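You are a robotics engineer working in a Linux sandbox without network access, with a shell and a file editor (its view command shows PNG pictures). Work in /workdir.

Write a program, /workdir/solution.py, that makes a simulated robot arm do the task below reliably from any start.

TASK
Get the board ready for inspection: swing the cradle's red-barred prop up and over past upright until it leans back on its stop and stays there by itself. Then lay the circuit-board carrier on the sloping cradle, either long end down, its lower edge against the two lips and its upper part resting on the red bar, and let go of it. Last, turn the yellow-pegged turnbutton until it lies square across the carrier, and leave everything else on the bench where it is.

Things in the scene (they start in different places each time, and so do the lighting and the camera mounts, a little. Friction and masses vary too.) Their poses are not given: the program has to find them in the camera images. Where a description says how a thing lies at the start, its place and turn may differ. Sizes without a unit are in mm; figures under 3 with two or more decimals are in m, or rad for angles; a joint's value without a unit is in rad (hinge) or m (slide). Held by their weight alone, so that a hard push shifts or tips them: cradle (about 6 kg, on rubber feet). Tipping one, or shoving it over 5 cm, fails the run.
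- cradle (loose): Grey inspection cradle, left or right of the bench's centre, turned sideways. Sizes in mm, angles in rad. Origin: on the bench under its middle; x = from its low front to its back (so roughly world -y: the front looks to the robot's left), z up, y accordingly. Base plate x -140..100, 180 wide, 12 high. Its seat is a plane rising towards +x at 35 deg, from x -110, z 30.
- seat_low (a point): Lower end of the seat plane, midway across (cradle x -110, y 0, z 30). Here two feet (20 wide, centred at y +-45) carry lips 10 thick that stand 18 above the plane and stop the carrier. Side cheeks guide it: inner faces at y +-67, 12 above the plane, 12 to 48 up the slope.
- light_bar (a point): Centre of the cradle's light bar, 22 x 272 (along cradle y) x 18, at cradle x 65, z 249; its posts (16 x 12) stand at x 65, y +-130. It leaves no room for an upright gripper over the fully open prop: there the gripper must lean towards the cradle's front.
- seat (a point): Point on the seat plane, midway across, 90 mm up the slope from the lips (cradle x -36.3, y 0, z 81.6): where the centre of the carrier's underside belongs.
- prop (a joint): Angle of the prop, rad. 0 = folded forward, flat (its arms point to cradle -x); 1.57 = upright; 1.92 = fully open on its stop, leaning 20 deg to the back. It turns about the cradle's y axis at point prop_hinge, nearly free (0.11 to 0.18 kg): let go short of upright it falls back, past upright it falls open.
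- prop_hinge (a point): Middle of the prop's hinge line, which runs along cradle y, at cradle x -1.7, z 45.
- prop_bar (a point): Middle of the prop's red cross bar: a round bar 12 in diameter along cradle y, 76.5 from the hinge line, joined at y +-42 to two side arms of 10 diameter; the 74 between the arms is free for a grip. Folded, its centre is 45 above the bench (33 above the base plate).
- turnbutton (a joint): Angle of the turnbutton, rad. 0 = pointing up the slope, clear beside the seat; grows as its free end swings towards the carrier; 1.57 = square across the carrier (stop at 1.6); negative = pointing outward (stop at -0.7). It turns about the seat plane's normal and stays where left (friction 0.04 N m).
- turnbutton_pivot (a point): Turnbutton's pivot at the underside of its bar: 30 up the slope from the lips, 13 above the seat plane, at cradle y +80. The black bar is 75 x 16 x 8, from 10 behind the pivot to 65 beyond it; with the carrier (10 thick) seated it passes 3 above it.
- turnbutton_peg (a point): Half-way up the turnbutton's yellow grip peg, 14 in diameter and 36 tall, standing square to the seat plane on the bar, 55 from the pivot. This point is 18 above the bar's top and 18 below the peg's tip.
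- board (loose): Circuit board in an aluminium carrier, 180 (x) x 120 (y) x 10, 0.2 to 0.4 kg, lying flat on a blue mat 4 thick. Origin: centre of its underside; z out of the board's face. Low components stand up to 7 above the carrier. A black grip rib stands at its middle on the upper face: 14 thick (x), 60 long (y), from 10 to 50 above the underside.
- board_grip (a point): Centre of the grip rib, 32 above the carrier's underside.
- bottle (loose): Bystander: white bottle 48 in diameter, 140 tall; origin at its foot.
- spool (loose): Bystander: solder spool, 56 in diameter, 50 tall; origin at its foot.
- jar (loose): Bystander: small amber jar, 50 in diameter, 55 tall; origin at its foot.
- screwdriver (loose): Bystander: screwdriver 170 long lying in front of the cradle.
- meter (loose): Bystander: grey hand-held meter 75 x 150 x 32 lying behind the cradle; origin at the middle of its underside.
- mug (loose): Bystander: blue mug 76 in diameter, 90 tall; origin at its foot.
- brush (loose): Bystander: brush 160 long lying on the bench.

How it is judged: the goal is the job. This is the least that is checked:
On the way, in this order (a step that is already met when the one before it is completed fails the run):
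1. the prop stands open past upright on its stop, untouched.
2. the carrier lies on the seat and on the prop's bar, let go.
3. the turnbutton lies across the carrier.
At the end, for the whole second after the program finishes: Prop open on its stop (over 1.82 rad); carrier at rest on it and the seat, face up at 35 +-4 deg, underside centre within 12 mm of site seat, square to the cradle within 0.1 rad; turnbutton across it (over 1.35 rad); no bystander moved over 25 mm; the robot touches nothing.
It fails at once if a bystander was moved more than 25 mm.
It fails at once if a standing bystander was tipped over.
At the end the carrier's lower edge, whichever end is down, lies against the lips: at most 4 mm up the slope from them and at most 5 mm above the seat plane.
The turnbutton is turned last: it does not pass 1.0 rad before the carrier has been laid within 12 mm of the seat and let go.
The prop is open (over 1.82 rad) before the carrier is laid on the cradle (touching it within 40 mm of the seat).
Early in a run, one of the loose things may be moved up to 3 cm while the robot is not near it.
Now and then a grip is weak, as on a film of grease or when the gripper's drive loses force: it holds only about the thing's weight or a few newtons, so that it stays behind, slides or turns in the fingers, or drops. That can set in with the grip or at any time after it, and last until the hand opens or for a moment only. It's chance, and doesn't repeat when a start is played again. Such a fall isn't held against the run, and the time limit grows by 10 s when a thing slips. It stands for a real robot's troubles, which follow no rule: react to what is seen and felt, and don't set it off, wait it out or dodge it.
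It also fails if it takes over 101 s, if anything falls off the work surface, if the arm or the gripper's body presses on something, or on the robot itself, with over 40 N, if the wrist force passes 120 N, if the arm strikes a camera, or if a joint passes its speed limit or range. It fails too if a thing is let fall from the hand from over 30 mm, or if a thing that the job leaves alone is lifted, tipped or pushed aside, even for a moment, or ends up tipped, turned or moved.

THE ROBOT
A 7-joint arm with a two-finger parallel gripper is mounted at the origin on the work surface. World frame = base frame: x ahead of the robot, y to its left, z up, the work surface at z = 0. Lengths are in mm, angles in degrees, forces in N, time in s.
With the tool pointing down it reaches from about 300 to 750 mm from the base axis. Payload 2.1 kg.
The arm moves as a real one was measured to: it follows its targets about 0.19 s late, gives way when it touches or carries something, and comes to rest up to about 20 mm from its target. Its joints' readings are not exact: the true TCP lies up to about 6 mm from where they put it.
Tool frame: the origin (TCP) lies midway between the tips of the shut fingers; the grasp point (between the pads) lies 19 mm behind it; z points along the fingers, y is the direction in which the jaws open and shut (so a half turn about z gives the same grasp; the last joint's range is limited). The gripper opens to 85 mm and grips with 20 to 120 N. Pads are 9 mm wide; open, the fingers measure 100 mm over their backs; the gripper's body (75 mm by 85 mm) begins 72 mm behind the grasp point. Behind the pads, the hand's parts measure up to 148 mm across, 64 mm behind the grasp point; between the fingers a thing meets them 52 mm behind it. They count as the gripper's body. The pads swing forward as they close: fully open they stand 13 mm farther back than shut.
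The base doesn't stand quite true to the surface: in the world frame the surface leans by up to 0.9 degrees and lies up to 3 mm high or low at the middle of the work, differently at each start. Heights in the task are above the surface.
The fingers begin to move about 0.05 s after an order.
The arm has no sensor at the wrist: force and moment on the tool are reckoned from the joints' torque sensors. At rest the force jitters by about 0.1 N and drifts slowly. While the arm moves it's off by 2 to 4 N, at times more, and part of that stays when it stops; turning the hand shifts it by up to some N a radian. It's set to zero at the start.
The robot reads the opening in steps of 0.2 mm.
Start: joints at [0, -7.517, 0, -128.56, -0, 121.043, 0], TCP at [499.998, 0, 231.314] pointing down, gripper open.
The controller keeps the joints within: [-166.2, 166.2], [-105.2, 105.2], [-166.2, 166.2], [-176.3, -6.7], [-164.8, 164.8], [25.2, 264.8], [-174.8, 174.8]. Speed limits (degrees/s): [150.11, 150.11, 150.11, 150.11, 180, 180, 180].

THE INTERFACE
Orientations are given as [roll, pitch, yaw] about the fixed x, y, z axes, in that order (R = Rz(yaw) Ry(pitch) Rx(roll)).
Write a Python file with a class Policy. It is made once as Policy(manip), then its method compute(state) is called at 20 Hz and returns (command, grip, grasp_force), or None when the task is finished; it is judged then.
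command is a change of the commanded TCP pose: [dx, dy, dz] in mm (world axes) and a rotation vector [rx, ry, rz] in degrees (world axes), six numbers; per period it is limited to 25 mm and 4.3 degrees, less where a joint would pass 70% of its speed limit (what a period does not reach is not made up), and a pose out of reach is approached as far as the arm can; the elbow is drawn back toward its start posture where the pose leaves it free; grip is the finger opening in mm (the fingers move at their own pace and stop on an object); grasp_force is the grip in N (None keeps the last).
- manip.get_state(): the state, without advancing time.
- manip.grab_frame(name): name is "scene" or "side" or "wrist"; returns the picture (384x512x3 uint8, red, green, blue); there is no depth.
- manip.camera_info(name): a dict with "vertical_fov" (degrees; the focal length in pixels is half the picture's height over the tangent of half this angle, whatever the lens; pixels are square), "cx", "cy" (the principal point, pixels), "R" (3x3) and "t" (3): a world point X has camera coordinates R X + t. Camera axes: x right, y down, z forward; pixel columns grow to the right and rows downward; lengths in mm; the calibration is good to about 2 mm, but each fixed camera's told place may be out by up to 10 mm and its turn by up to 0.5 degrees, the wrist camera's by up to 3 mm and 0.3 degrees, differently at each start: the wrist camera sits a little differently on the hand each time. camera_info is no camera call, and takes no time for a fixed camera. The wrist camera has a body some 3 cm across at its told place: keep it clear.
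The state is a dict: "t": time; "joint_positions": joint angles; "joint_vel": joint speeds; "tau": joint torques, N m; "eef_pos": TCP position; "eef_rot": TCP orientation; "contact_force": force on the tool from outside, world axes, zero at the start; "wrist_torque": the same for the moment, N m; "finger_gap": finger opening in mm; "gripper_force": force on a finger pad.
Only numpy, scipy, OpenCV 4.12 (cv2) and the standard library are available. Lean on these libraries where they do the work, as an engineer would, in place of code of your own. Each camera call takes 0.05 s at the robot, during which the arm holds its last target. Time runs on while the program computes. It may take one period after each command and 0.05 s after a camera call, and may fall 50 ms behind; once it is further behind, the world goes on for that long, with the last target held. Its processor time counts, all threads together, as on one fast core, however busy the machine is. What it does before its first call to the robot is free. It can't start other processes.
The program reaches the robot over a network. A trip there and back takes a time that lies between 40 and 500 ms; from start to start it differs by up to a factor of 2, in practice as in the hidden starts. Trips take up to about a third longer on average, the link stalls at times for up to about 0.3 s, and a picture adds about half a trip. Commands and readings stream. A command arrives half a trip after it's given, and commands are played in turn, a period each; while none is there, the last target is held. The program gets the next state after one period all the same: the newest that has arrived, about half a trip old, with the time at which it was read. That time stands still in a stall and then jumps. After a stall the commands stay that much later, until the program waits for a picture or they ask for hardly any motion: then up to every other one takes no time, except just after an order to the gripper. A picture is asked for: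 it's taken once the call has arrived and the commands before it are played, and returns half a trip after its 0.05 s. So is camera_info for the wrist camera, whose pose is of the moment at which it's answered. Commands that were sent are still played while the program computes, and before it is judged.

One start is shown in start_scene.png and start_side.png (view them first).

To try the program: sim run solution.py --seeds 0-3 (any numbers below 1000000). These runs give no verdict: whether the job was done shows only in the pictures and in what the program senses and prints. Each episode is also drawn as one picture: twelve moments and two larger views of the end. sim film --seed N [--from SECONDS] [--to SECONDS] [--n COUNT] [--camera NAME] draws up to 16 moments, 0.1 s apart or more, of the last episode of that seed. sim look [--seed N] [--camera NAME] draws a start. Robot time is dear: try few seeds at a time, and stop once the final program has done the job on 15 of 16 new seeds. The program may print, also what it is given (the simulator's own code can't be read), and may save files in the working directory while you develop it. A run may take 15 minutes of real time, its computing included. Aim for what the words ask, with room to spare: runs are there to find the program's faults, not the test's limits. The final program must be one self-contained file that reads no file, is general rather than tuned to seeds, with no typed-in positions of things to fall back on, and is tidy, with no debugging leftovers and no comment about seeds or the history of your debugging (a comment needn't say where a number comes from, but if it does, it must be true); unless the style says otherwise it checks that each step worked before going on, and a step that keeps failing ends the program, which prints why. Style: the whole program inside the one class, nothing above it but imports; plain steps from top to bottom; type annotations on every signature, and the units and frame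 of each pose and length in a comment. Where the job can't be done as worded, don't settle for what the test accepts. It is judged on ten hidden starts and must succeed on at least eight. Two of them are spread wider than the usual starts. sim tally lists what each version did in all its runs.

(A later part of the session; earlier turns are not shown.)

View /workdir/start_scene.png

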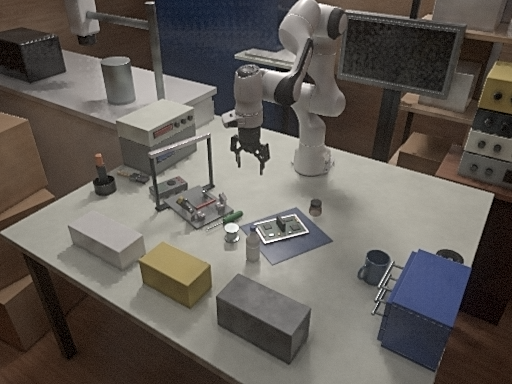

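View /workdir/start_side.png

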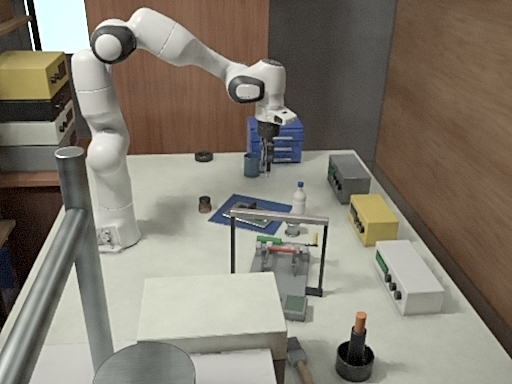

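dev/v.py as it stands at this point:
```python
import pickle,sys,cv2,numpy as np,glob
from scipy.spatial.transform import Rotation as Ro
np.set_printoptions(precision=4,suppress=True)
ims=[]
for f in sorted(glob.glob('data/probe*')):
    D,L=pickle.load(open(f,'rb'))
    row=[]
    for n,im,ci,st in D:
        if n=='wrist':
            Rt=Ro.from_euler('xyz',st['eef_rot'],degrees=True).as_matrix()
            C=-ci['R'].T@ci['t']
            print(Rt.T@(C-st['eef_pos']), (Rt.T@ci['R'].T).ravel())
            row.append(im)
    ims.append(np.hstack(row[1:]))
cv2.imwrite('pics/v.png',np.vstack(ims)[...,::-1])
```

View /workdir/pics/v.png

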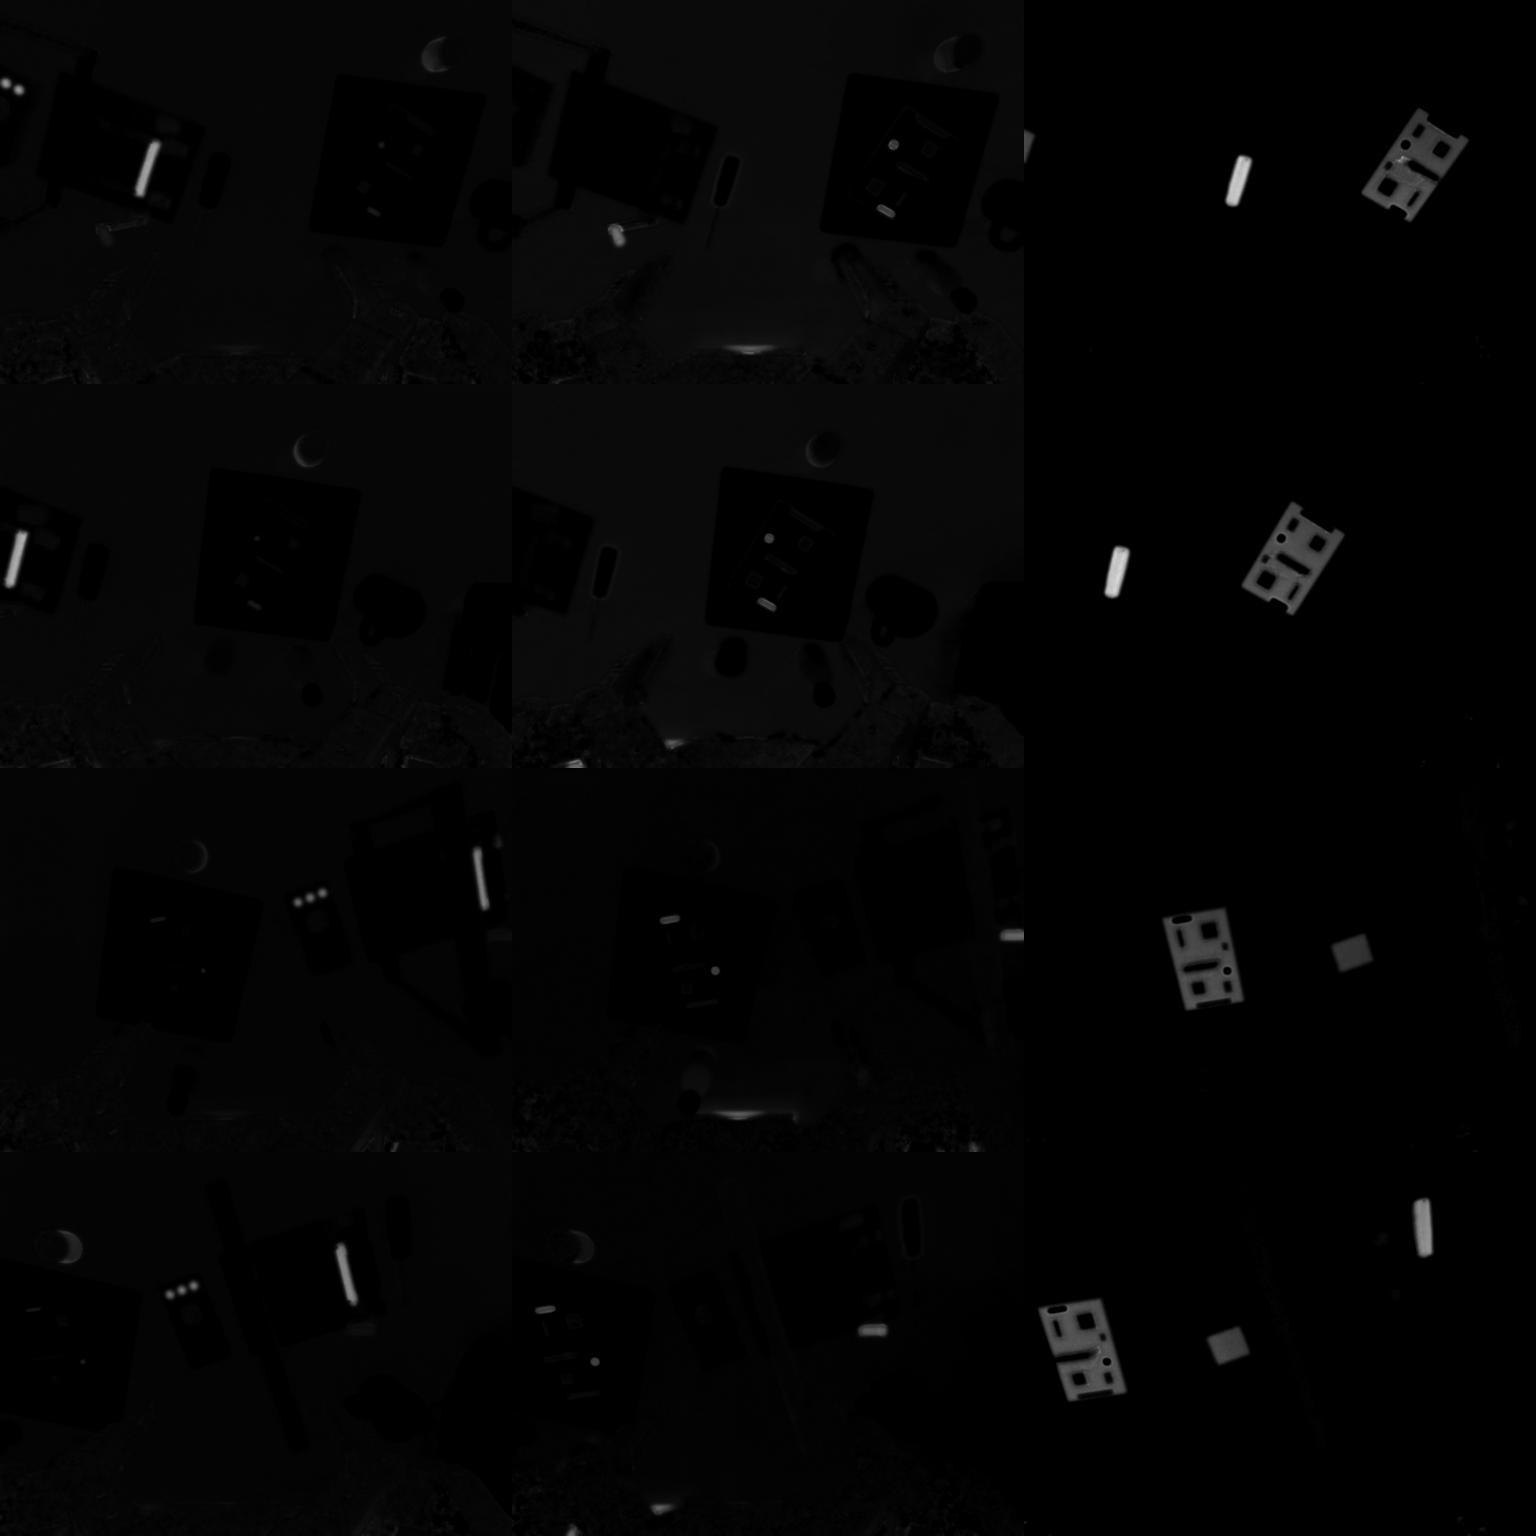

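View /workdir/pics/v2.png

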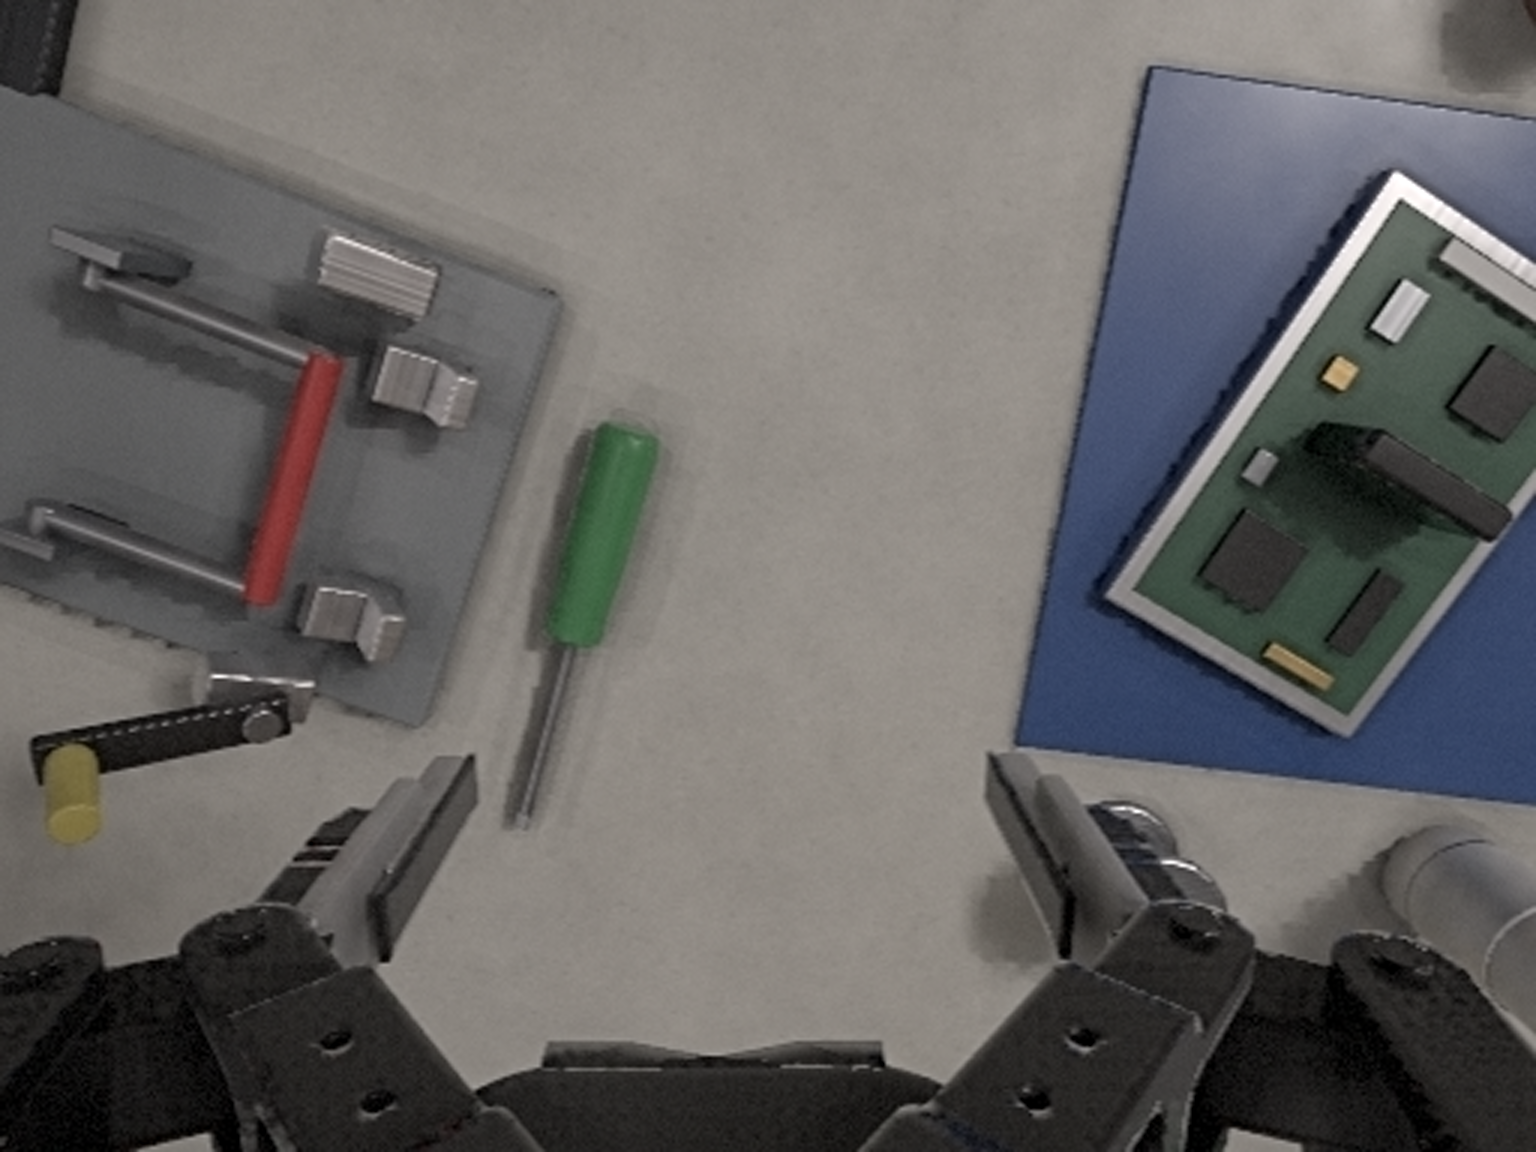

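```bash
cd /workdir; cat > dev/probe2.py <<'E'
import numpy as np, cv2, pickle, time, os
from scipy.spatial.transform import Rotation as Ro
class Policy:
    def __init__(s,m):
        s.m=m; s.g=s.run(); s.D=[]; s.log=[]
        s.p=np.array([500,0,231.314]); s.R=Ro.from_euler('x',180,degrees=True)
    def compute(s,st):
        s.st=st; s.log.append((st,s.p.copy(),s.R.as_rotvec()))
        try: return next(s.g)
        except StopIteration:
            n=len(os.listdir('/workdir/data'))
            pickle.dump((s.D,s.log),open(f'/workdir/data/p2_{n}.pkl','wb')); return None
    def snap(s):
        im=s.m.grab_frame('wrist'); ci=s.m.camera_info('wrist'); st=s.m.get_state()
        s.D.append(('wrist',im,ci,st))
        print(round(st['t'],2),'err',np.round(st['eef_pos']-s.p,1),np.round((Ro.from_euler('xyz',st['eef_rot'],degrees=True)*s.R.inv()).as_rotvec(degrees=True),2),'F',np.round(st['contact_force'],1),np.round(st['joint_positions']))
        return im,ci
    def move(s,p,R,wait=14):
        d=np.array(p)-s.p; w=(R*s.R.inv()).as_rotvec(degrees=True)
        N=int(max(np.linalg.norm(d)/11,np.linalg.norm(w)/2.4))+6
        u=np.linspace(0,1,N+1); u=u*u*(3-2*u)
        for k in np.diff(u):
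            s.p=s.p+d*k; s.R=Ro.from_rotvec(w*k,degrees=True)*s.R
            yield (list(d*k)+list(w*k),85,None)
        for k in range(wait): yield ([0]*6,85,None)
    def blob(s,im,ci,kind,z):
        f=cv2.GaussianBlur(im.astype(np.float32),(0,0),.7); r,g,b=f[...,0],f[...,1],f[...,2]; t=f.sum(2)+30
        m=((r-np.maximum(g,b))/t>.13) if kind=='r' else ((g-np.maximum(r,b))/t>.025)
        c=max(cv2.findContours(m.astype(np.uint8),cv2.RETR_EXTERNAL,cv2.CHAIN_APPROX_NONE)[0],key=cv2.contourArea)[:,0]
        F=192/np.tan(np.radians(ci['vertical_fov']/2)); C=-ci['R'].T@ci['t']
        d=np.c_[(c-[ci['cx'],ci['cy']])/F,np.ones(len(c))]@ci['R']; P=C+d*((z-C[2])/d[:,2:])
        (x,y),(w,h),a=cv2.minAreaRect(P[:,:2].astype(np.float32)); print(kind,x,y,w,h,a)
        return np.array([x,y,z]),(a if w>h else a+90)
    def run(s):
        D=Ro.from_euler('x',180,degrees=True)
        yield from s.move([450,0,400],D); b,ba=s.blob(*s.snap(),'g',15)
        yield from s.move([450,-100 if b[1]>0 else 250,400],D); r,ra=s.blob(*s.snap(),'r',45)
        ra=(ra+90)%180-90
        Z=Ro.from_euler('z',ra,degrees=True)
        for lean,dist,yaw in ((10,170,0),(35,200,0),(35,200,80),(15,90,0)):
            R=Z*Ro.from_euler('x',-lean,degrees=True)*Ro.from_euler('z',yaw,degrees=True)*D
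            yield from s.move(r-R.apply([0,0,dist]),R); s.snap()
        yield from s.move([r[0],r[1]+30,330],D,0)
        yield from s.move([b[0],b[1],330],D); s.snap()
        for off,yaw in (((0,0,170),0),((0,90,170),0),((0,-90,170),0),((0,0,170),80)):
            yield from s.move(b+off,Ro.from_euler('z',yaw,degrees=True)*D); s.snap()
        for d in (2,2,2,-2,-2,-2):
            yield from s.move(s.p+[d,d,d],s.R,8); print('step',np.round(s.st['eef_pos']-s.p,1))
E
sim run dev/probe2.py --seeds 2-3; cat > dev/v.py <<'E'
import pickle,sys,cv2,numpy as np,glob
D=pickle.load(open(sys.argv[1],'rb'))[0]
ims=[d[1] for d in D]
while len(ims)%4: ims.append(ims[0]*0)
cv2.imwrite('pics/v.png',np.vstack([np.hstack(ims[i:i+4]) for i in range(0,len(ims),4)])[...,::-1])
E
ls data; python3 dev/v.py data/p2_3.pkl
```

View /workdir/pics/v.png

```text
seed 2: ran (34.28 s)
  peaks (forces smoothed over 0.04 s; joint_speed as a share of its limit): {'wrist_N': 1.7, 'joint_speed': 0.34}
  printed:
    2.16 err [ 4.9  0.  -4.9] [-0.   -0.51  0.  ] F [ 0.3 -0.9 -0.4] [   0.  -19.    0. -116.   -0.   98.    0.]
    g 570.0549926757812 170.02163696289062 101.56218719482422 158.59060668945312 51.9398193359375
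    4.1 err [ 2.   2.1 -6.9] [ 0.44 -0.31 -0.82] F [ 0.9 -1.3  1.4] [  -6.  -18.   -6. -115.   -1.   98.  -10.]
    r 426.0467224121094 -93.47978210449219 14.649389266967773 88.09597778320312 71.75703430175781
    6.44 err [-0.9  2.9 -5. ] [0.99 1.56 0.61] F [-0.1 -1.   1.2] [  -8.  -13.    5. -138.   -9.  120.   19.]
    8.45 err [  1.7   2.  -10.3] [1.19 0.11 0.32] F [ 0.  -0.6  0.2] [   5.    5.   13. -121.  -28.  102.   48.]
    11.68 err [ 2.   0.9 -9.6] [ 0.36 -0.6  -0.57] F [ 0.1  0.4 -1. ] [  13.    5.    5. -121.  -28.  102.  -31.]
    14.89 err [ 3.4 -4.5 -5.3] [-0.72  1.72  0.88] F [ 0.4  0.2 -0.5] [   2.   -4.   -4. -141.  -20.  130.   29.]
    18.87 err [ 3.3 -0.3 -7.3] [ 0.48 -0.45  0.92] F [-0.   0.8  0.8] [ 11.   6.   5. -99.  -0. 105.  16.]
    21.13 err [ 0.7 -0.6 -7.3] [0.12 1.36 0.85] F [-0.  -0.5 -0.3] [  13.   13.    3. -111.   -0.  123.   16.]
    23.04 err [-0.6 -0.1 -6. ] [0.73 0.05 0.58] F [-0.3 -1.1  0.1] [  21.   16.    4. -106.   -1.  123.   24.]
    25.46 err [ 4.8 -3.2 -6.7] [-1.12  1.23 -0.51] F [ 0.6 -1.2 -0.5] [  11.   10.   -3. -115.   -0.  123.    9.]
    28.6 err [-5.5 -0.4 -4.9] [ 0.3   0.84 -1.03] F [0.1 1.8 0.3] [  12.   11.    5. -113.   -0.  124.  -62.]
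    step [-4.5 -0.4 -4.9]
    step [-3.1 -0.6 -5.3]
    step [-2.2 -0.9 -5.8]
    step [ 0.7  0.6 -4.1]
    step [ 2.9  1.2 -2.9]
    step [ 4.9  1.5 -2.1]
seed 3: ran (36.43 s)
  peaks (forces smoothed over 0.04 s; joint_speed as a share of its limit): {'wrist_N': 1.57, 'joint_speed': 0.55}
  printed:
    2.13 err [ 4.9  0.  -4.8] [ 0.   -0.51 -0.  ] F [-0.7 -0.7 -1.5] [   0.  -19.   -0. -116.    0.   98.    0.]
    g 470.7193908691406 -319.04302978515625 103.39576721191406 165.30430603027344 71.99758911132812
    4.76 err [ 2.6  0.2 -6.6] [ 0.55 -0.2   0.93] F [-1.5 -0.3 -0.7] [  17.   -9.   11. -106.    2.   98.   26.]
    r 429.0760498046875 331.49407958984375 93.9487533569336 13.992043495178223 2.862365245819092
    7.17 err [-2.1 -2.9 -6.9] [-0.39  1.14  0.36] F [-1.1 -0.4 -0.6] [  34.   10.   10. -110.   -9.  112.   45.]
    9.18 err [ 4.6  0.4 -7.5] [ 0.25 -1.02 -0.25] F [-0.5  0.  -2.2] [ 56.  42.   1. -63. -21.  78.  55.]
    12.34 err [ 3.2 -0.6 -6.9] [ 0.09 -0.71 -0.37] F [-2.5 -0.7 -3.1] [ 58.  42.  -2. -63. -20.  78. -26.]
    15.54 err [ 4.3  0.7 -6.8] [-1.12  1.02  0.55] F [-0.3 -1.1 -1.7] [  55.   19.  -12. -110.   -9.  117.   45.]
    21.27 err [-0.  -2.1 -7. ] [-0.81  0.13 -0.6 ] F [-0.4 -0.3 -1.8] [ -11.    1.  -23. -105.   -0.  106.  -33.]
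    23.43 err [-1.  -1.2 -7.7] [ 0.15  1.58 -0.6 ] F [ 1.  -0.4 -1.2] [ -22.    9.  -13. -117.    1.  124.  -34.]
    25.32 err [ 3.6  0.3 -5.9] [1.26 1.05 0.61] F [-0.3  0.3 -1.2] [ -21.    2.   -5. -126.    1.  126.  -27.]
    27.59 err [ 0.4 -1.5 -7.1] [-0.8  -0.08 -0.47] F [-0.5 -1.6 -2.1] [ -34.   16.   -7. -107.    2.  123.  -42.]
    30.73 err [ 3.9 -0.1 -7.3] [ 1.46  1.   -1.06] F [-1.5 -0.8 -0.3] [ -37.    9.    3. -116.    0.  124. -113.]
    step [ 3.4 -0.4 -8.3]
    step [ 3.6  0.1 -8.6]
    step [ 3.2 -0.2 -9.2]
    step [ 3.6 -0.7 -6.9]
    step [ 3.3 -0.3 -5.9]
    step [ 2.4  0.4 -5.5]
seed 2 drawn, picture: /workdir/pics/film_4_2.png
seed 3 drawn, picture: /workdir/pics/film_4_3.png
2 run
p2_2.pkl
p2_3.pkl
probe0.pkl
probe1.pkl
```

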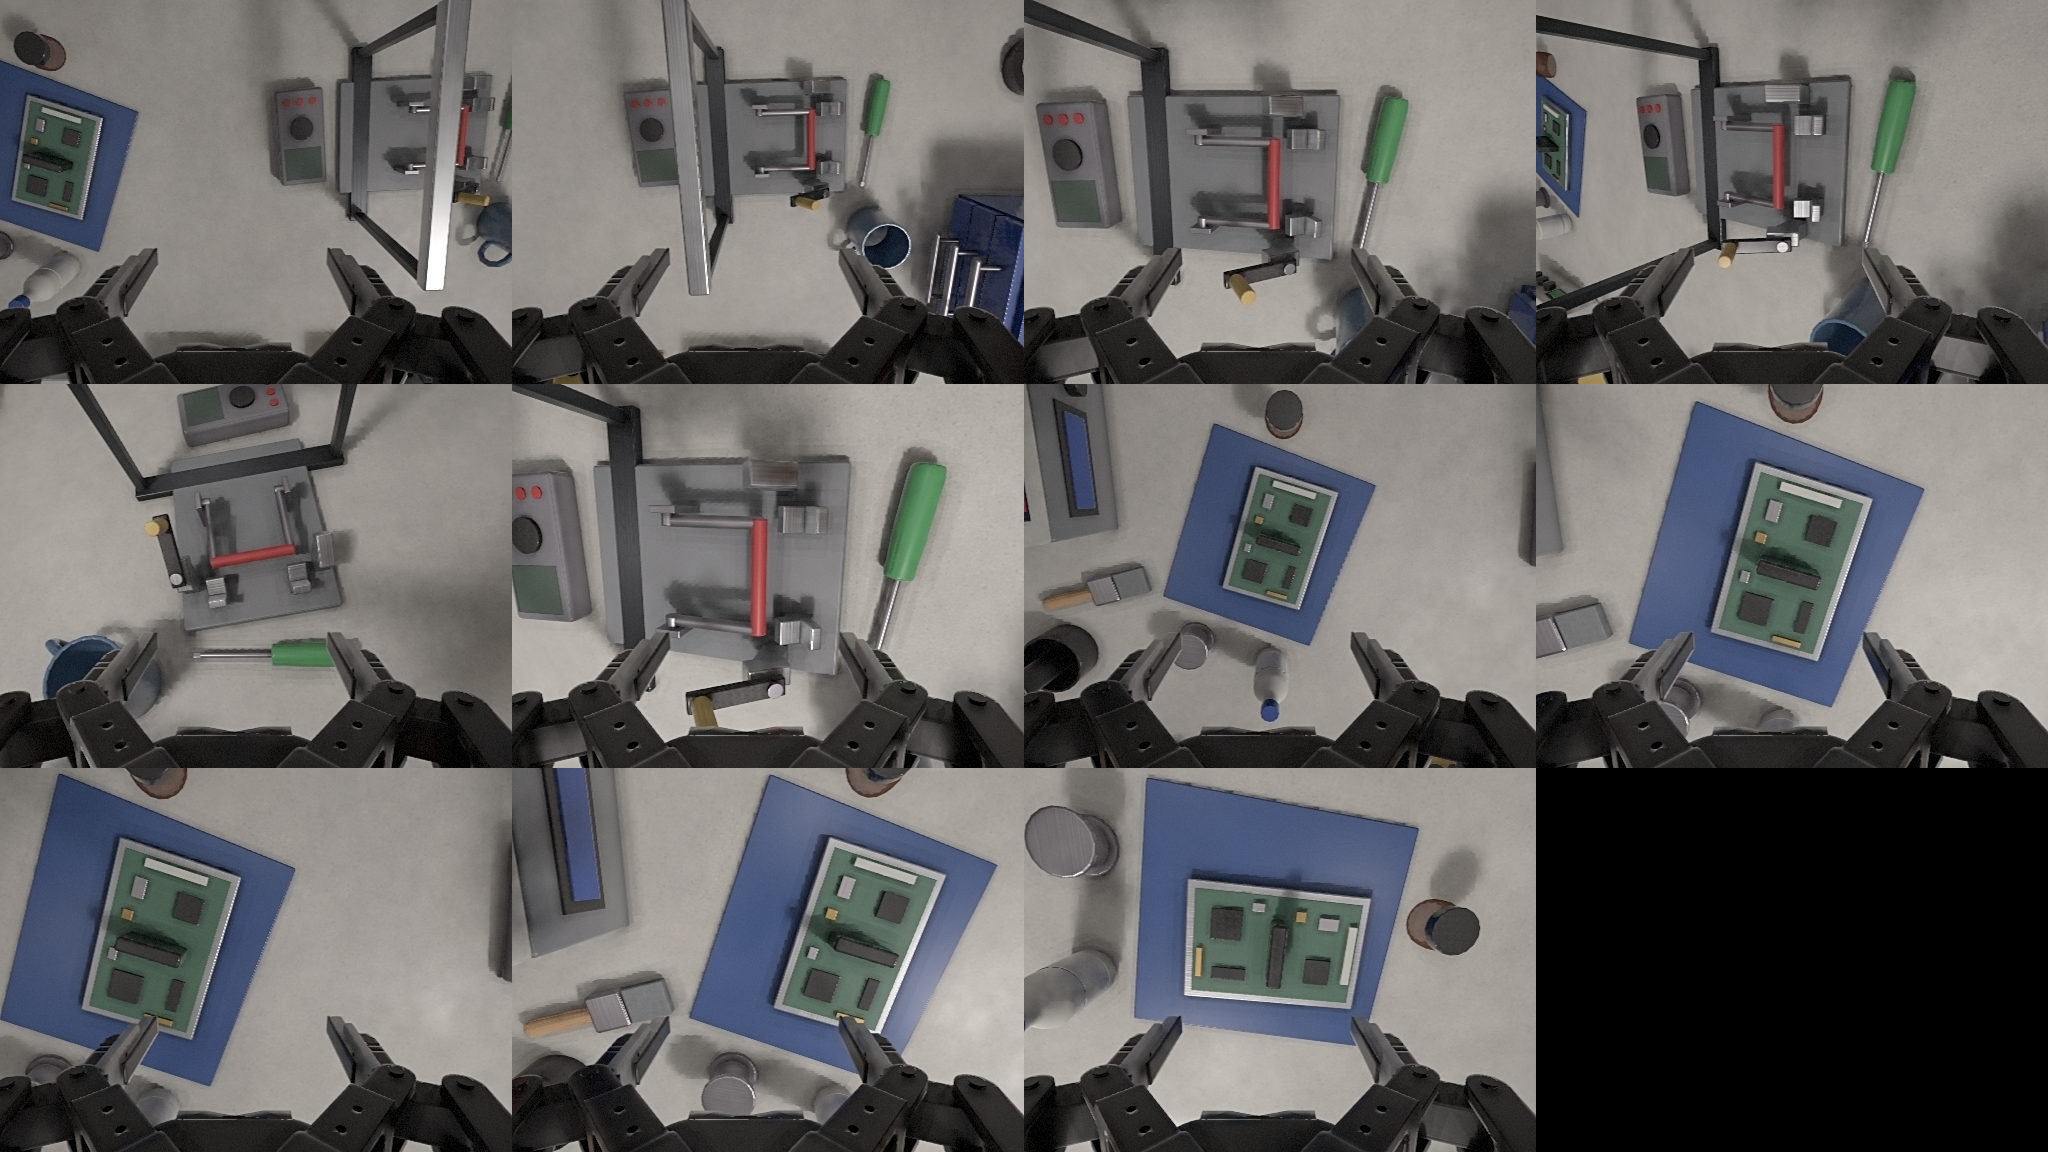

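```bash
cd /workdir; cat > dev/cal.py <<'E'
import pickle,sys,cv2,numpy as np,glob
from scipy.spatial.transform import Rotation as Ro
from scipy.optimize import least_squares
from scipy.ndimage import map_coordinates
np.set_printoptions(precision=3,suppress=True,linewidth=160)
def proj(P,ci,k1=0):
    X=P@ci['R'].T+ci['t']; F=192/np.tan(np.radians(ci['vertical_fov']/2)); u=X[:,:2]/X[:,2:]
    return u*(1+k1*(u**2).sum(1,keepdims=True))*F+[ci['cx'],ci['cy']]
def edges(gray,a,b,sign=1,rng=4):
    t=np.linspace(.05,.95,40)[:,None]; p=a+(b-a)*t; d=(b-a)/np.linalg.norm(b-a); n=np.array([d[1],-d[0]])*sign
    s=np.arange(-rng,rng+.01,.25); Q=p[:,None]+s[None,:,None]*n
    pr=map_coordinates(gray,[Q[...,1],Q[...,0]],order=1); g=pr[:,4:]-pr[:,:-4]; k=g.argmax(1)
    w=np.clip(g-.5*g.max(1,keepdims=True),0,None)*(np.abs(np.arange(g.shape[1])-k[:,None])<6)
    o=(w*s[2:-2]).sum(1)/(w.sum(1)+1e-9); q=p+o[:,None]*n
    return q[(g.max(1)>15)&(q[:,1]<245)&(q[:,0]>3)&(q[:,0]<508)&(q[:,1]>3)]
for f,idx in (('data/p2_2.pkl',[0,6,7,8,9,10]),('data/p2_3.pkl',[6,7,8,9,10]),('data/probe0.pkl',[3,5]),('data/probe1.pkl',[3,4,5])):
    D=pickle.load(open(f,'rb'))[0]; obs=[]
    for i in idx:
        _,im,ci,st=D[i]
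        fl=cv2.GaussianBlur(im.astype(np.float32),(0,0),.7); r,g,b=fl[...,0],fl[...,1],fl[...,2]; t=fl.sum(2)+30
        m=((g-np.maximum(r,b))/t>.025)
        c=max(cv2.findContours(m.astype(np.uint8),cv2.RETR_EXTERNAL,cv2.CHAIN_APPROX_NONE)[0],key=cv2.contourArea)[:,0]
        F=192/np.tan(np.radians(ci['vertical_fov']/2)); C=-ci['R'].T@ci['t']
        d=np.c_[(c-[ci['cx'],ci['cy']])/F,np.ones(len(c))]@ci['R']; P=C+d*((15-C[2])/d[:,2:])
        (x,y),(w,h),a=cv2.minAreaRect(P[:,:2].astype(np.float32)); a=a if w>h else a+90
        if not obs: x0=[x,y,15,0,0,np.radians(a)]
        a+=180*np.round((np.degrees(x0[5])-a)/180)
        S=np.array([[1,1,0],[-1,1,0],[-1,-1,0],[1,-1,0]])
        cs=proj(Ro.from_euler('z',a,degrees=True).apply(S*[max(w,h)/2,min(w,h)/2,0])+[x,y,15],ci)
        gray=fl.mean(2)
        obs.append((ci,[edges(gray,cs[k],cs[(k+1)%4],-1) for k in range(4)]))
    def res1(pose,L,W,k1,ci,E):
        P=Ro.from_euler('xyz',pose[3:]).apply(S*[L/2,W/2,0])+pose[:3]; out=[]
        X=P@ci['R'].T+ci['t']; U=X[:,:2]/X[:,2:]
        for k in range(4):
            q=(E[k]-[ci['cx'],ci['cy']])/F; u=q.copy()
            for _ in range(4): u=q/(1+k1*(u**2).sum(1,keepdims=True))
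            d=U[(k+1)%4]-U[k]; d/=np.linalg.norm(d); out.append(F*((u-U[k])@[d[1],-d[0]]))
        return np.concatenate(out)
    for usek in (0,1):
        s=least_squares(lambda x:np.concatenate([res1(x[:6],x[6],x[7],x[8]*usek,*o) for o in obs]),x0+[164,104,0],loss='cauchy',f_scale=.7,x_scale='jac')
        print(f,s.x,np.median(abs(s.fun)),s.cost)
    for k1 in (0,s.x[8]):
      print('k1',k1)
      for o in obs:
        s1=least_squares(lambda x:res1(x,164,104,k1,*o),s.x[:6],loss='cauchy',f_scale=.5,x_scale='jac'); print('   ',s1.x[:3],np.degrees(s1.x[3:]),round(np.median(abs(s1.fun)),3))
E
python3 dev/cal.py
cat > dev/kin.py <<'E'
import numpy as np
from scipy.spatial.transform import Rotation as Ro
A=[0,0,0,82.5,-82.5,0,88];Dd=[333,0,316,0,384,0,0];AL=np.radians([0,-90,90,90,-90,90,90])
def fk(q,L=0,yaw=0):
    T=np.eye(4);Z=[];O=[]
    for a,d,al,t in zip(A,Dd,AL,np.radians(q)):
        ca,sa,c,s=np.cos(al),np.sin(al),np.cos(t),np.sin(t)
        T=T@np.array([[c,-s,0,a],[s*ca,c*ca,-sa,-d*sa],[s*sa,c*sa,ca,d*ca],[0,0,0,1]]);Z.append(T[:3,2]);O.append(T[:3,3])
    p=T[:3,3]+T[:3,2]*L
    J=np.array([np.r_[np.cross(z,p-o),z] for z,o in zip(Z,O)]).T
    return p,T[:3,:3],J
if __name__=='__main__':
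    print(fk([0, -7.517, 0, -128.56, -0, 121.043, 0])[:2])
E
python3 dev/kin.py; python3 -c "import matplotlib"
```

```text
data/p2_2.pkl [565.317 174.343  17.696  -0.006   0.004   2.496 164.903 104.618   0.   ] 0.25037627914530725 157.5308401587361
data/p2_2.pkl [565.348 174.345  17.539  -0.006   0.004   2.496 164.913 104.633   0.002] 0.2500372699258294 157.49884094701704
k1 0
    [564.993 172.729  14.347] [  0.198   2.194 143.443] 1.373
    [566.474 173.104  20.218] [ -0.417   0.897 142.858] 0.067
    [565.091 174.432  19.648] [ -0.42    0.277 143.049] 0.039
    [565.095 175.022  19.396] [  0.83    0.236 142.913] 0.036
    [564.811 174.243  19.72 ] [ -0.354   0.875 143.049] 0.074
    [562.211 175.633  19.852] [ -0.101   0.829 143.076] 0.07
k1 0.002137784803726416
    [564.995 172.724  14.348] [  0.167   2.184 143.44 ] 1.323
    [566.493 173.102  20.148] [ -0.439   0.904 142.857] 0.066
    [565.102 174.428  19.6  ] [ -0.45    0.292 143.048] 0.04
    [565.126 175.027  19.199] [  0.897   0.225 142.918] 0.039
    [564.837 174.255  19.57 ] [ -0.362   0.961 143.032] 0.074
    [562.211 175.645  19.805] [ -0.116   0.825 143.077] 0.071
data/p2_3.pkl [ 468.032 -315.235   15.401   -0.001    0.013    2.84   164.216  104.17     0.   ] 0.3317109979745376 77.13848288644363
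data/p2_3.pkl [ 467.874 -315.298   16.15     0.005    0.014    2.84   164.278  104.328   -0.018] 0.321868267030322 75.14484439382608
k1 0
    [ 467.392 -317.3     15.926] [  0.539   2.371 162.51 ] 0.107
    [ 468.238 -314.552   14.924] [  0.031   0.904 162.817] 0.057
    [ 468.244 -314.986   17.591] [ -1.228   1.449 162.794] 0.082
    [ 467.47  -315.473   15.223] [  0.025   1.165 162.688] 0.061
    [ 467.483 -315.225   16.911] [  0.315   1.056 162.793] 0.115
k1 -0.018346821670530956
    [ 467.209 -317.263   16.461] [  0.681   2.395 162.51 ] 0.112
    [ 468.126 -314.521   15.215] [  0.192   0.782 162.821] 0.059
    [ 468.057 -314.956   18.586] [ -0.622   1.307 162.741] 0.086
    [ 467.216 -315.576   16.522] [ -0.024   0.543 162.81 ] 0.064
    [ 467.478 -315.337   17.307] [  0.406   1.062 162.793] 0.116
data/probe0.pkl [484.143 235.988  12.576  -0.001   0.018   2.614 167.255 105.999   0.   ] 0.2640923809708663 19.864914145855078
data/probe0.pkl [485.187 236.63    7.357   0.038   0.052   2.609 167.462 107.548   0.04 ] 0.20853593420221272 16.293100586529896
k1 0
    [481.565 231.86   22.549] [ -0.089   0.543 149.852] 0.066
    [482.665 235.267  24.075] [  0.057   1.953 149.662] 0.079
k1 0.039914479399944865
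    [483.121 232.888  15.893] [  0.183   2.054 149.574] 0.063
    [482.917 235.241  23.196] [ -0.175   2.013 149.662] 0.078
data/probe1.pkl [ 529.371 -117.039   12.984   -0.021    0.001    0.163  166.42   105.349    0.   ] 0.14494836975105424 59.97959294005294
data/probe1.pkl [ 529.421 -117.047   12.784   -0.02     0.001    0.163  166.433  105.351    0.001] 0.13853642698458632 59.95298227313802
k1 0
    [ 527.006 -115.135   21.491] [-0.537 -0.054  9.441] 0.058
    [ 521.565 -118.934   22.201] [0.198 9.161 9.435] 0.054
    [ 527.622 -111.298   23.292] [-1.088 -0.097  9.443] 0.077
k1 0.0013578211120814714
    [ 527.029 -115.143   21.398] [-0.531 -0.073  9.444] 0.057
    [ 521.578 -118.933   22.146] [0.198 9.155 9.435] 0.055
    [ 527.708 -111.353   22.939] [-1.026 -0.155  9.465] 0.076
(array([ 4.99999194e+02, -3.90332817e-14,  5.29739806e+02]), array([[ 1.00000000e+00, -1.60208728e-17,  2.53654707e-16],
       [-1.60208728e-17, -1.00000000e+00, -1.21412229e-16],
       [ 3.26907812e-16,  1.21412229e-16, -1.00000000e+00]]))
Traceback (most recent call last):
  File "<string>", line 1, in <module>
    import matplotlib
ModuleNotFoundError: No module named 'matplotlib'
```

```bash
cd /workdir; cat >> dev/cal.py <<'E'
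    if 'p2' in f:
      for i,o in zip(idx,obs):
        if i<7: continue
        ci=o[0]; s1=least_squares(lambda x:res1(x,164,104,0,*o),s.x[:6],loss='cauchy',f_scale=.5,x_scale='jac').x
        gray=cv2.GaussianBlur(D[i][1].astype(np.float32),(0,0),.7)[...,0]
        cs=proj(Ro.from_euler('xyz',s1[3:]).apply(S*[90,60,0])+s1[:3],ci)
        E=[edges(gray,cs[k],cs[(k+1)%4],1,3) for k in range(4)]
        s2=least_squares(lambda x:res1(s1+[x[2],x[3],0,0,0,0],x[0],x[1],0,ci,E),[180,120,0,0],loss='cauchy',f_scale=.5)
        print('outer',s2.x,np.median(abs(s2.fun)))
E
python3 dev/cal.py | grep outer
cat > dev/trk.py <<'E'
import pickle,sys,numpy as np
sys.path.insert(0,'dev');from kin import *
np.set_printoptions(precision=2,suppress=True,linewidth=180)
D,L=pickle.load(open('data/p2_2.pkl','rb'))
for k in list(range(30,150,2)):
    st,p,r=L[k]; _,_,J=fk(st['joint_positions'],298.426)
    e=np.r_[st['eef_pos']-p,(Ro.from_euler('xyz',st['eef_rot'],degrees=True)*Ro.from_rotvec(r).inv()).as_rotvec()]
    print(k,round(st['t'],2),p,st['eef_pos'],np.degrees(e[3:]),st['joint_vel'].round(1),st['contact_force'].round(1))
E
python3 dev/trk.py
```

```text
outer [177.314 118.239  -0.213  -0.018] 0.061879158238615825
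outer [177.508 118.164  -0.093   0.617] 0.09187971797592671
outer [176.79  117.871  -0.299  -0.358] 0.05871601076511902
outer [177.324 118.062  -0.074  -0.493] 0.06924539660457218
outer [181.509 118.759   1.795  -0.357] 0.10529388322419224
outer [177.425 118.819  -0.279   1.   ] 0.057956004010038004
outer [177.233 118.004  -0.199  -0.218] 0.08263642037226229
outer [176.747 117.531   0.375  -0.278] 0.0869689694416339
30 1.41 [450.   0. 400.] [454.9  -0.  395.9] [-0.   -0.63  0.  ] [ 0.   0.2 -0.   0.1  0.  -0.6  0. ] [ 0.4 -0.1 -0.2]
32 1.52 [450.   0. 400.] [454.82  -0.   395.6 ] [ 0.   -0.57 -0.  ] [-0.   0.4 -0.  -0.1  0.   0.   0. ] [ 0.8 -0.4 -0.3]
34 1.62 [450.   0. 400.] [454.86  -0.   395.33] [-0.   -0.54  0.  ] [ 0.   0.3 -0.   0.  -0.  -0.  -0. ] [ 0.7 -0.6 -0.4]
36 2.2 [450.    -1.27 400.  ] [454.89  -0.   395.13] [ 0.   -0.51 -0.  ] [ 0. -0. -0.  0.  0. -0. -0.] [ 0.1 -0.9 -0.4]
38 2.32 [450.  -10.4 400. ] [454.89   0.   395.14] [ 0.   -0.51  0.  ] [-0.1  0.   0.1 -0.1  0.   0.   0. ] [-0.  -0.9 -0.3]
40 2.41 [450.   -25.93 400.  ] [454.89   0.   395.13] [ 0.   -0.51  0.  ] [-0.   0.1  0.  -0.   0.  -0.1  0. ] [-0.  -1.  -0.4]
42 2.51 [450.   -45.01 400.  ] [454.89  -0.1  395.14] [ 0.   -0.51 -0.01] [ 0.   0.  -0.6 -0.   0.  -0.1 -0. ] [ 0.2 -0.3 -0.5]
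44 2.6 [450.  -64.8 400. ] [454.88  -1.97 395.13] [ 0.08 -0.51 -0.22] [-0.5  0.1 -4.6  0.   0.   0.  -1.5] [0.1 0.2 0.2]
46 2.72 [450.   -82.46 400.  ] [454.74 -12.16 395.06] [ 0.21 -0.51 -0.44] [ -5.4   0.2 -10.4  -0.   -2.8   0.  -13.9] [0.9 0.2 1.4]
48 2.81 [450.   -95.14 400.  ] [454.12 -27.65 394.67] [ 0.27 -0.47 -0.51] [ -9.1   0.6 -13.6  -0.   -3.6   0.  -20.6] [0.3 0.1 0.2]
50 2.91 [ 450. -100.  400.] [452.71 -48.41 393.84] [ 0.4  -0.39 -0.61] [-10.7   1.8 -14.3   1.1  -2.8  -0.1 -22.5] [-0.2 -0.5 -1.2]
52 3.02 [ 450. -100.  400.] [451.28 -70.13 393.26] [ 0.56 -0.36 -0.73] [-10.1   3.2 -11.9   3.1  -2.2  -0.  -20.1] [ 0.1 -1.4  0.5]
54 3.09 [ 450. -100.  400.] [450.67 -82.76 393.13] [ 0.65 -0.36 -0.8 ] [ -8.9   3.7  -8.7   3.7  -1.3   0.1 -16.3] [ 0.2 -1.5 -0.2]
56 3.2 [ 450. -100.  400.] [450.51 -94.93 393.04] [ 0.75 -0.37 -0.91] [-6.   3.1 -2.8  3.  -0.1  0.  -8. ] [-0.1 -1.8  0.3]
58 3.31 [ 450. -100.  400.] [451.08 -98.89 392.91] [ 0.74 -0.35 -0.95] [-0.5  1.7  0.   1.5  0.  -0.  -0.7] [ 0.5 -1.7  0.6]
60 3.42 [ 450. -100.  400.] [451.74 -98.58 392.8 ] [ 0.72 -0.32 -0.89] [ 0.   0.6  0.9  0.5  0.  -0.  -0.1] [ 1.4 -1.   0.1]
62 3.52 [ 450. -100.  400.] [452.04 -97.82 392.81] [ 0.68 -0.32 -0.8 ] [-0.  0.  1.  0. -0.  0.  0.] [ 1.3 -1.4  0.5]
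64 3.61 [ 450. -100.  400.] [452.19 -97.25 392.91] [ 0.65 -0.32 -0.73] [-0.9  0.1  1.4  0.1 -0.  -0.  -0. ] [ 1.  -1.5  1.2]
66 4.18 [449.69 -99.26 395.99] [452.05 -97.88 393.15] [ 0.65 -0.34 -0.43] [-0.   0.  -0.  -0.1 -0.  -0.   0.1] [ 1.  -1.1  1.6]
68 4.3 [448.82 -97.23 384.95] [452.05 -97.88 393.15] [ 1.23 -0.45  0.64] [-0.  -0.   0.1  0.  -0.  -0.   0. ] [ 1.  -1.4  1.5]
70 4.39 [447.52 -94.17 368.36] [452.05 -97.88 393.14] [ 2.1  -0.6   2.26] [-0.5  0.   0.4 -0.   0.  -0.  -0. ] [ 1.  -1.3  1.6]
72 4.48 [445.9  -90.37 347.7 ] [452.1  -97.81 392.88] [ 3.15 -0.75  4.27] [-2.4  0.9  2.7 -0.  -0.1  0.  -0.1] [ 1.  -1.   1.7]
74 4.59 [444.08 -86.08 324.46] [451.39 -96.8  389.84] [ 4.3  -0.56  6.52] [-4.1  1.3  5.9 -6.1 -0.6  0.5  4.7] [ 0.4 -0.5  2.1]
76 4.68 [442.16 -81.6  300.1 ] [450.25 -95.15 381.41] [ 5.26 -0.29  8.13] [ -3.5   0.    8.4 -18.1  -4.6  15.5  18.3] [-0.2 -2.3  2.2]
78 4.79 [440.28 -77.18 276.11] [450.4  -91.92 363.47] [ 5.6  -0.17  8.72] [ -2.4   0.2  11.3 -29.2  -7.5  27.1  29.5] [ 1.2 -1.3  1.2]
80 4.88 [438.55 -73.1  253.97] [450.12 -88.12 345.07] [ 5.84 -0.09  9.2 ] [ -1.8   1.   12.8 -33.7  -9.   31.5  35.3] [ 1.  -1.6  0.8]
82 4.99 [437.07 -69.63 235.16] [448.42 -81.8  315.87] [5.35 0.17 8.42] [ -1.5   3.1  13.7 -34.6 -10.1  33.4  39.8] [-0.   0.2 -0.5]
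84 5.1 [435.97 -67.05 221.16] [445.72 -75.93 288.14] [4.66 0.41 7.28] [ -1.4   5.5  13.1 -31.6 -10.6  32.1  40.6] [ 0.1 -1.4 -1. ]
86 5.18 [435.37 -65.63 213.45] [443.21 -71.85 267.86] [4.   0.59 6.18] [ -1.2   7.2  12.  -27.6 -10.6  29.4  39.2] [-0.3 -0.5 -0.8]
88 5.3 [435.29 -65.44 212.42] [439.65 -67.05 242.65] [2.73 0.9  3.97] [ -0.6   8.9   9.5 -20.6  -9.6  23.7  33.8] [-0.6  0.1 -0.3]
90 5.39 [435.29 -65.44 212.42] [437.2  -64.14 226.64] [1.91 1.13 2.52] [ -0.2   8.7   6.8 -14.4  -7.7  17.7  26.5] [-0.9 -0.5 -0.6]
92 5.49 [435.29 -65.44 212.42] [435.22 -61.99 214.25] [1.33 1.39 1.44] [ 0.   6.6  3.5 -7.4 -4.4  9.7 14.9] [-0.8 -0.5 -0.2]
94 5.6 [435.29 -65.44 212.42] [434.17 -61.27 207.97] [1.11 1.6  0.9 ] [ 0.   2.6  0.1 -1.1 -1.1  2.   3.9] [-0.3 -0.4 -0.8]
96 5.7 [435.29 -65.44 212.42] [434.15 -61.74 207.27] [1.07 1.62 0.72] [-0.7 -0.  -0.  -0.  -0.2  0.8  0.4] [-0.  -1.   1.4]
98 5.79 [435.29 -65.44 212.42] [434.31 -62.16 207.32] [1.07 1.58 0.66] [-0.3  0.  -0.  -0.  -0.1  0.1  0.1] [-0.2 -1.   0.7]
100 5.9 [435.29 -65.44 212.42] [434.34 -62.3  207.34] [1.05 1.57 0.64] [ 0.   0.  -0.  -0.1 -0.2  0.2  0.3] [-0.5 -0.8  1.3]
102 6.47 [435.59 -64.53 212.38] [434.37 -62.55 207.38] [1.26 1.47 0.61] [ 0.   0.   0.1  0.   0.   0.  -0. ] [-0.1 -1.   1. ]
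104 6.6 [437.75 -57.98 212.09] [434.37 -62.55 207.38] [3.18 0.85 0.57] [ 0.   0.1 -0.  -0.  -0.  -0.   0.1] [-0.3 -1.2  0.9]
106 6.69 [441.47 -46.68 211.59] [434.37 -62.56 207.38] [ 6.5  -0.23  0.52] [ 0.  -0.1 -0.  -0.1 -0.3 -0.1  0.3] [-0.2 -1.1  1. ]
108 6.79 [446.14 -32.53 210.96] [434.44 -63.34 207.54] [10.38 -1.6   0.39] [-0.1 -0.   2.  -0.  -6.3  0.1  6.8] [ 0.5 -1.5  0.4]
110 6.88 [451.11 -17.44 210.29] [435.1  -63.34 208.  ] [13.78 -3.16  0.27] [ -0.1   0.8  10.5  -0.  -15.4   0.   20.1] [ 0.7 -1.7  1. ]
112 6.98 [455.77  -3.3  209.66] [437.09 -58.94 207.95] [15.62 -4.62  0.3 ] [  3.5   6.7  21.6   4.7 -26.7  -7.4  39.5] [-0.4 -3.1  1.2]
114 7.1 [459.5    8.   209.16] [438.71 -45.43 207.67] [14.99 -4.85  0.4 ] [ 12.4  17.6  26.6  17.2 -32.5 -26.4  52.4] [-1.4 -2.1  0.5]
116 7.2 [461.66  14.56 208.87] [440.62 -29.47 208.18] [12.75 -4.24  0.53] [ 18.2  27.4  25.8  27.2 -34.  -37.2  55.1] [-2.3 -0.7 -0.1]
118 7.28 [461.96  15.47 208.83] [443.23 -15.11 208.62] [ 9.48 -3.24  0.69] [ 21.   33.5  20.9  32.3 -31.2 -40.3  50. ] [-0.7 -0.8  1.1]
120 7.4 [461.96  15.47 208.83] [448.13   3.25 207.84] [ 5.19 -1.85  0.91] [ 21.   35.4  10.5  32.4 -23.1 -35.   36. ] [-0.4  1.1  0.9]
122 7.49 [461.96  15.47 208.83] [452.57  14.1  205.32] [ 2.88 -0.94  1.  ] [ 17.   30.    2.   26.  -14.1 -22.6  21.6] [-0.9  1.3  0.4]
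124 7.59 [461.96  15.47 208.83] [457.2   20.76 200.98] [ 1.73 -0.24  1.01] [ 5.8 18.6 -0.1 14.8 -5.5 -8.3  7.3] [0.6 0.8 0.6]
126 7.68 [461.96  15.47 208.83] [460.15  21.78 197.8 ] [1.46 0.17 0.91] [ 2.5  8.6 -4.2  7.  -1.7 -2.3 -0. ] [-0.2 -0.7 -0.8]
128 7.78 [461.96  15.47 208.83] [462.    19.54 196.76] [1.41 0.3  0.6 ] [ 3.3  1.5 -7.   2.2 -0.1 -0.4  0. ] [-0.6  0.2 -0.6]
130 7.89 [461.96  15.47 208.83] [462.98  17.11 197.54] [1.37 0.2  0.27] [ 4.9  0.  -6.6  1.3 -0.  -0.6  0. ] [-0.  -0.9 -0.1]
132 8.5 [461.96  15.47 208.83] [463.69  17.43 198.54] [1.16 0.03 0.19] [-0.  -0.  -0.2  0.1 -0.   0.  -0. ] [ 0.1 -0.7  0.2]
134 8.6 [461.96  15.47 208.83] [463.7   17.32 198.54] [ 0.94 -0.61 -0.81] [-0.   0.  -0.1  0.   0.  -0.   0. ] [-0.1 -1.   0.1]
136 8.68 [461.96  15.47 208.83] [463.7   17.28 198.53] [ 0.54 -1.82 -2.68] [ 0.  -0.  -0.1 -0.   0.1 -0.   0.1] [-0.  -0.8  0.2]
138 8.81 [461.96  15.47 208.83] [463.7   17.25 198.54] [-0.05 -3.54 -5.31] [ 3.1 -0.  -3.  -0.1 -0.1 -0.  -0. ] [ 0.2 -1.5  0.2]
140 8.89 [461.96  15.47 208.83] [463.7   17.44 198.55] [-0.78 -5.65 -8.52] [ 4.5 -0.  -3.9  0.  -0.  -0.  -4.6] [ 0.3 -0.9  0.1]
142 8.99 [461.96  15.47 208.83] [463.67  17.92 198.57] [ -1.43  -7.54 -11.34] [  4.7  -0.   -4.2  -0.   -0.1  -0.  -18.6] [ 0.2 -0.2  0.7]
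144 9.1 [461.96  15.47 208.83] [463.67  18.14 198.59] [ -1.93  -8.93 -13.41] [  4.1  -0.   -4.1   0.    0.   -0.1 -30.5] [0.1 0.5 0.7]
146 9.2 [461.96  15.47 208.83] [463.68  17.94 198.61] [ -2.38 -10.22 -15.39] [  3.2  -0.   -3.5   0.   -0.1  -0.1 -34.1] [-0.7 -0.9 -0.6]
148 9.3 [461.96  15.47 208.83] [463.7   17.6  198.64] [ -2.78 -11.33 -17.11] [  3.1   0.   -3.4   0.    0.   -0.  -43.7] [-0.2 -0.6 -0.3]
```

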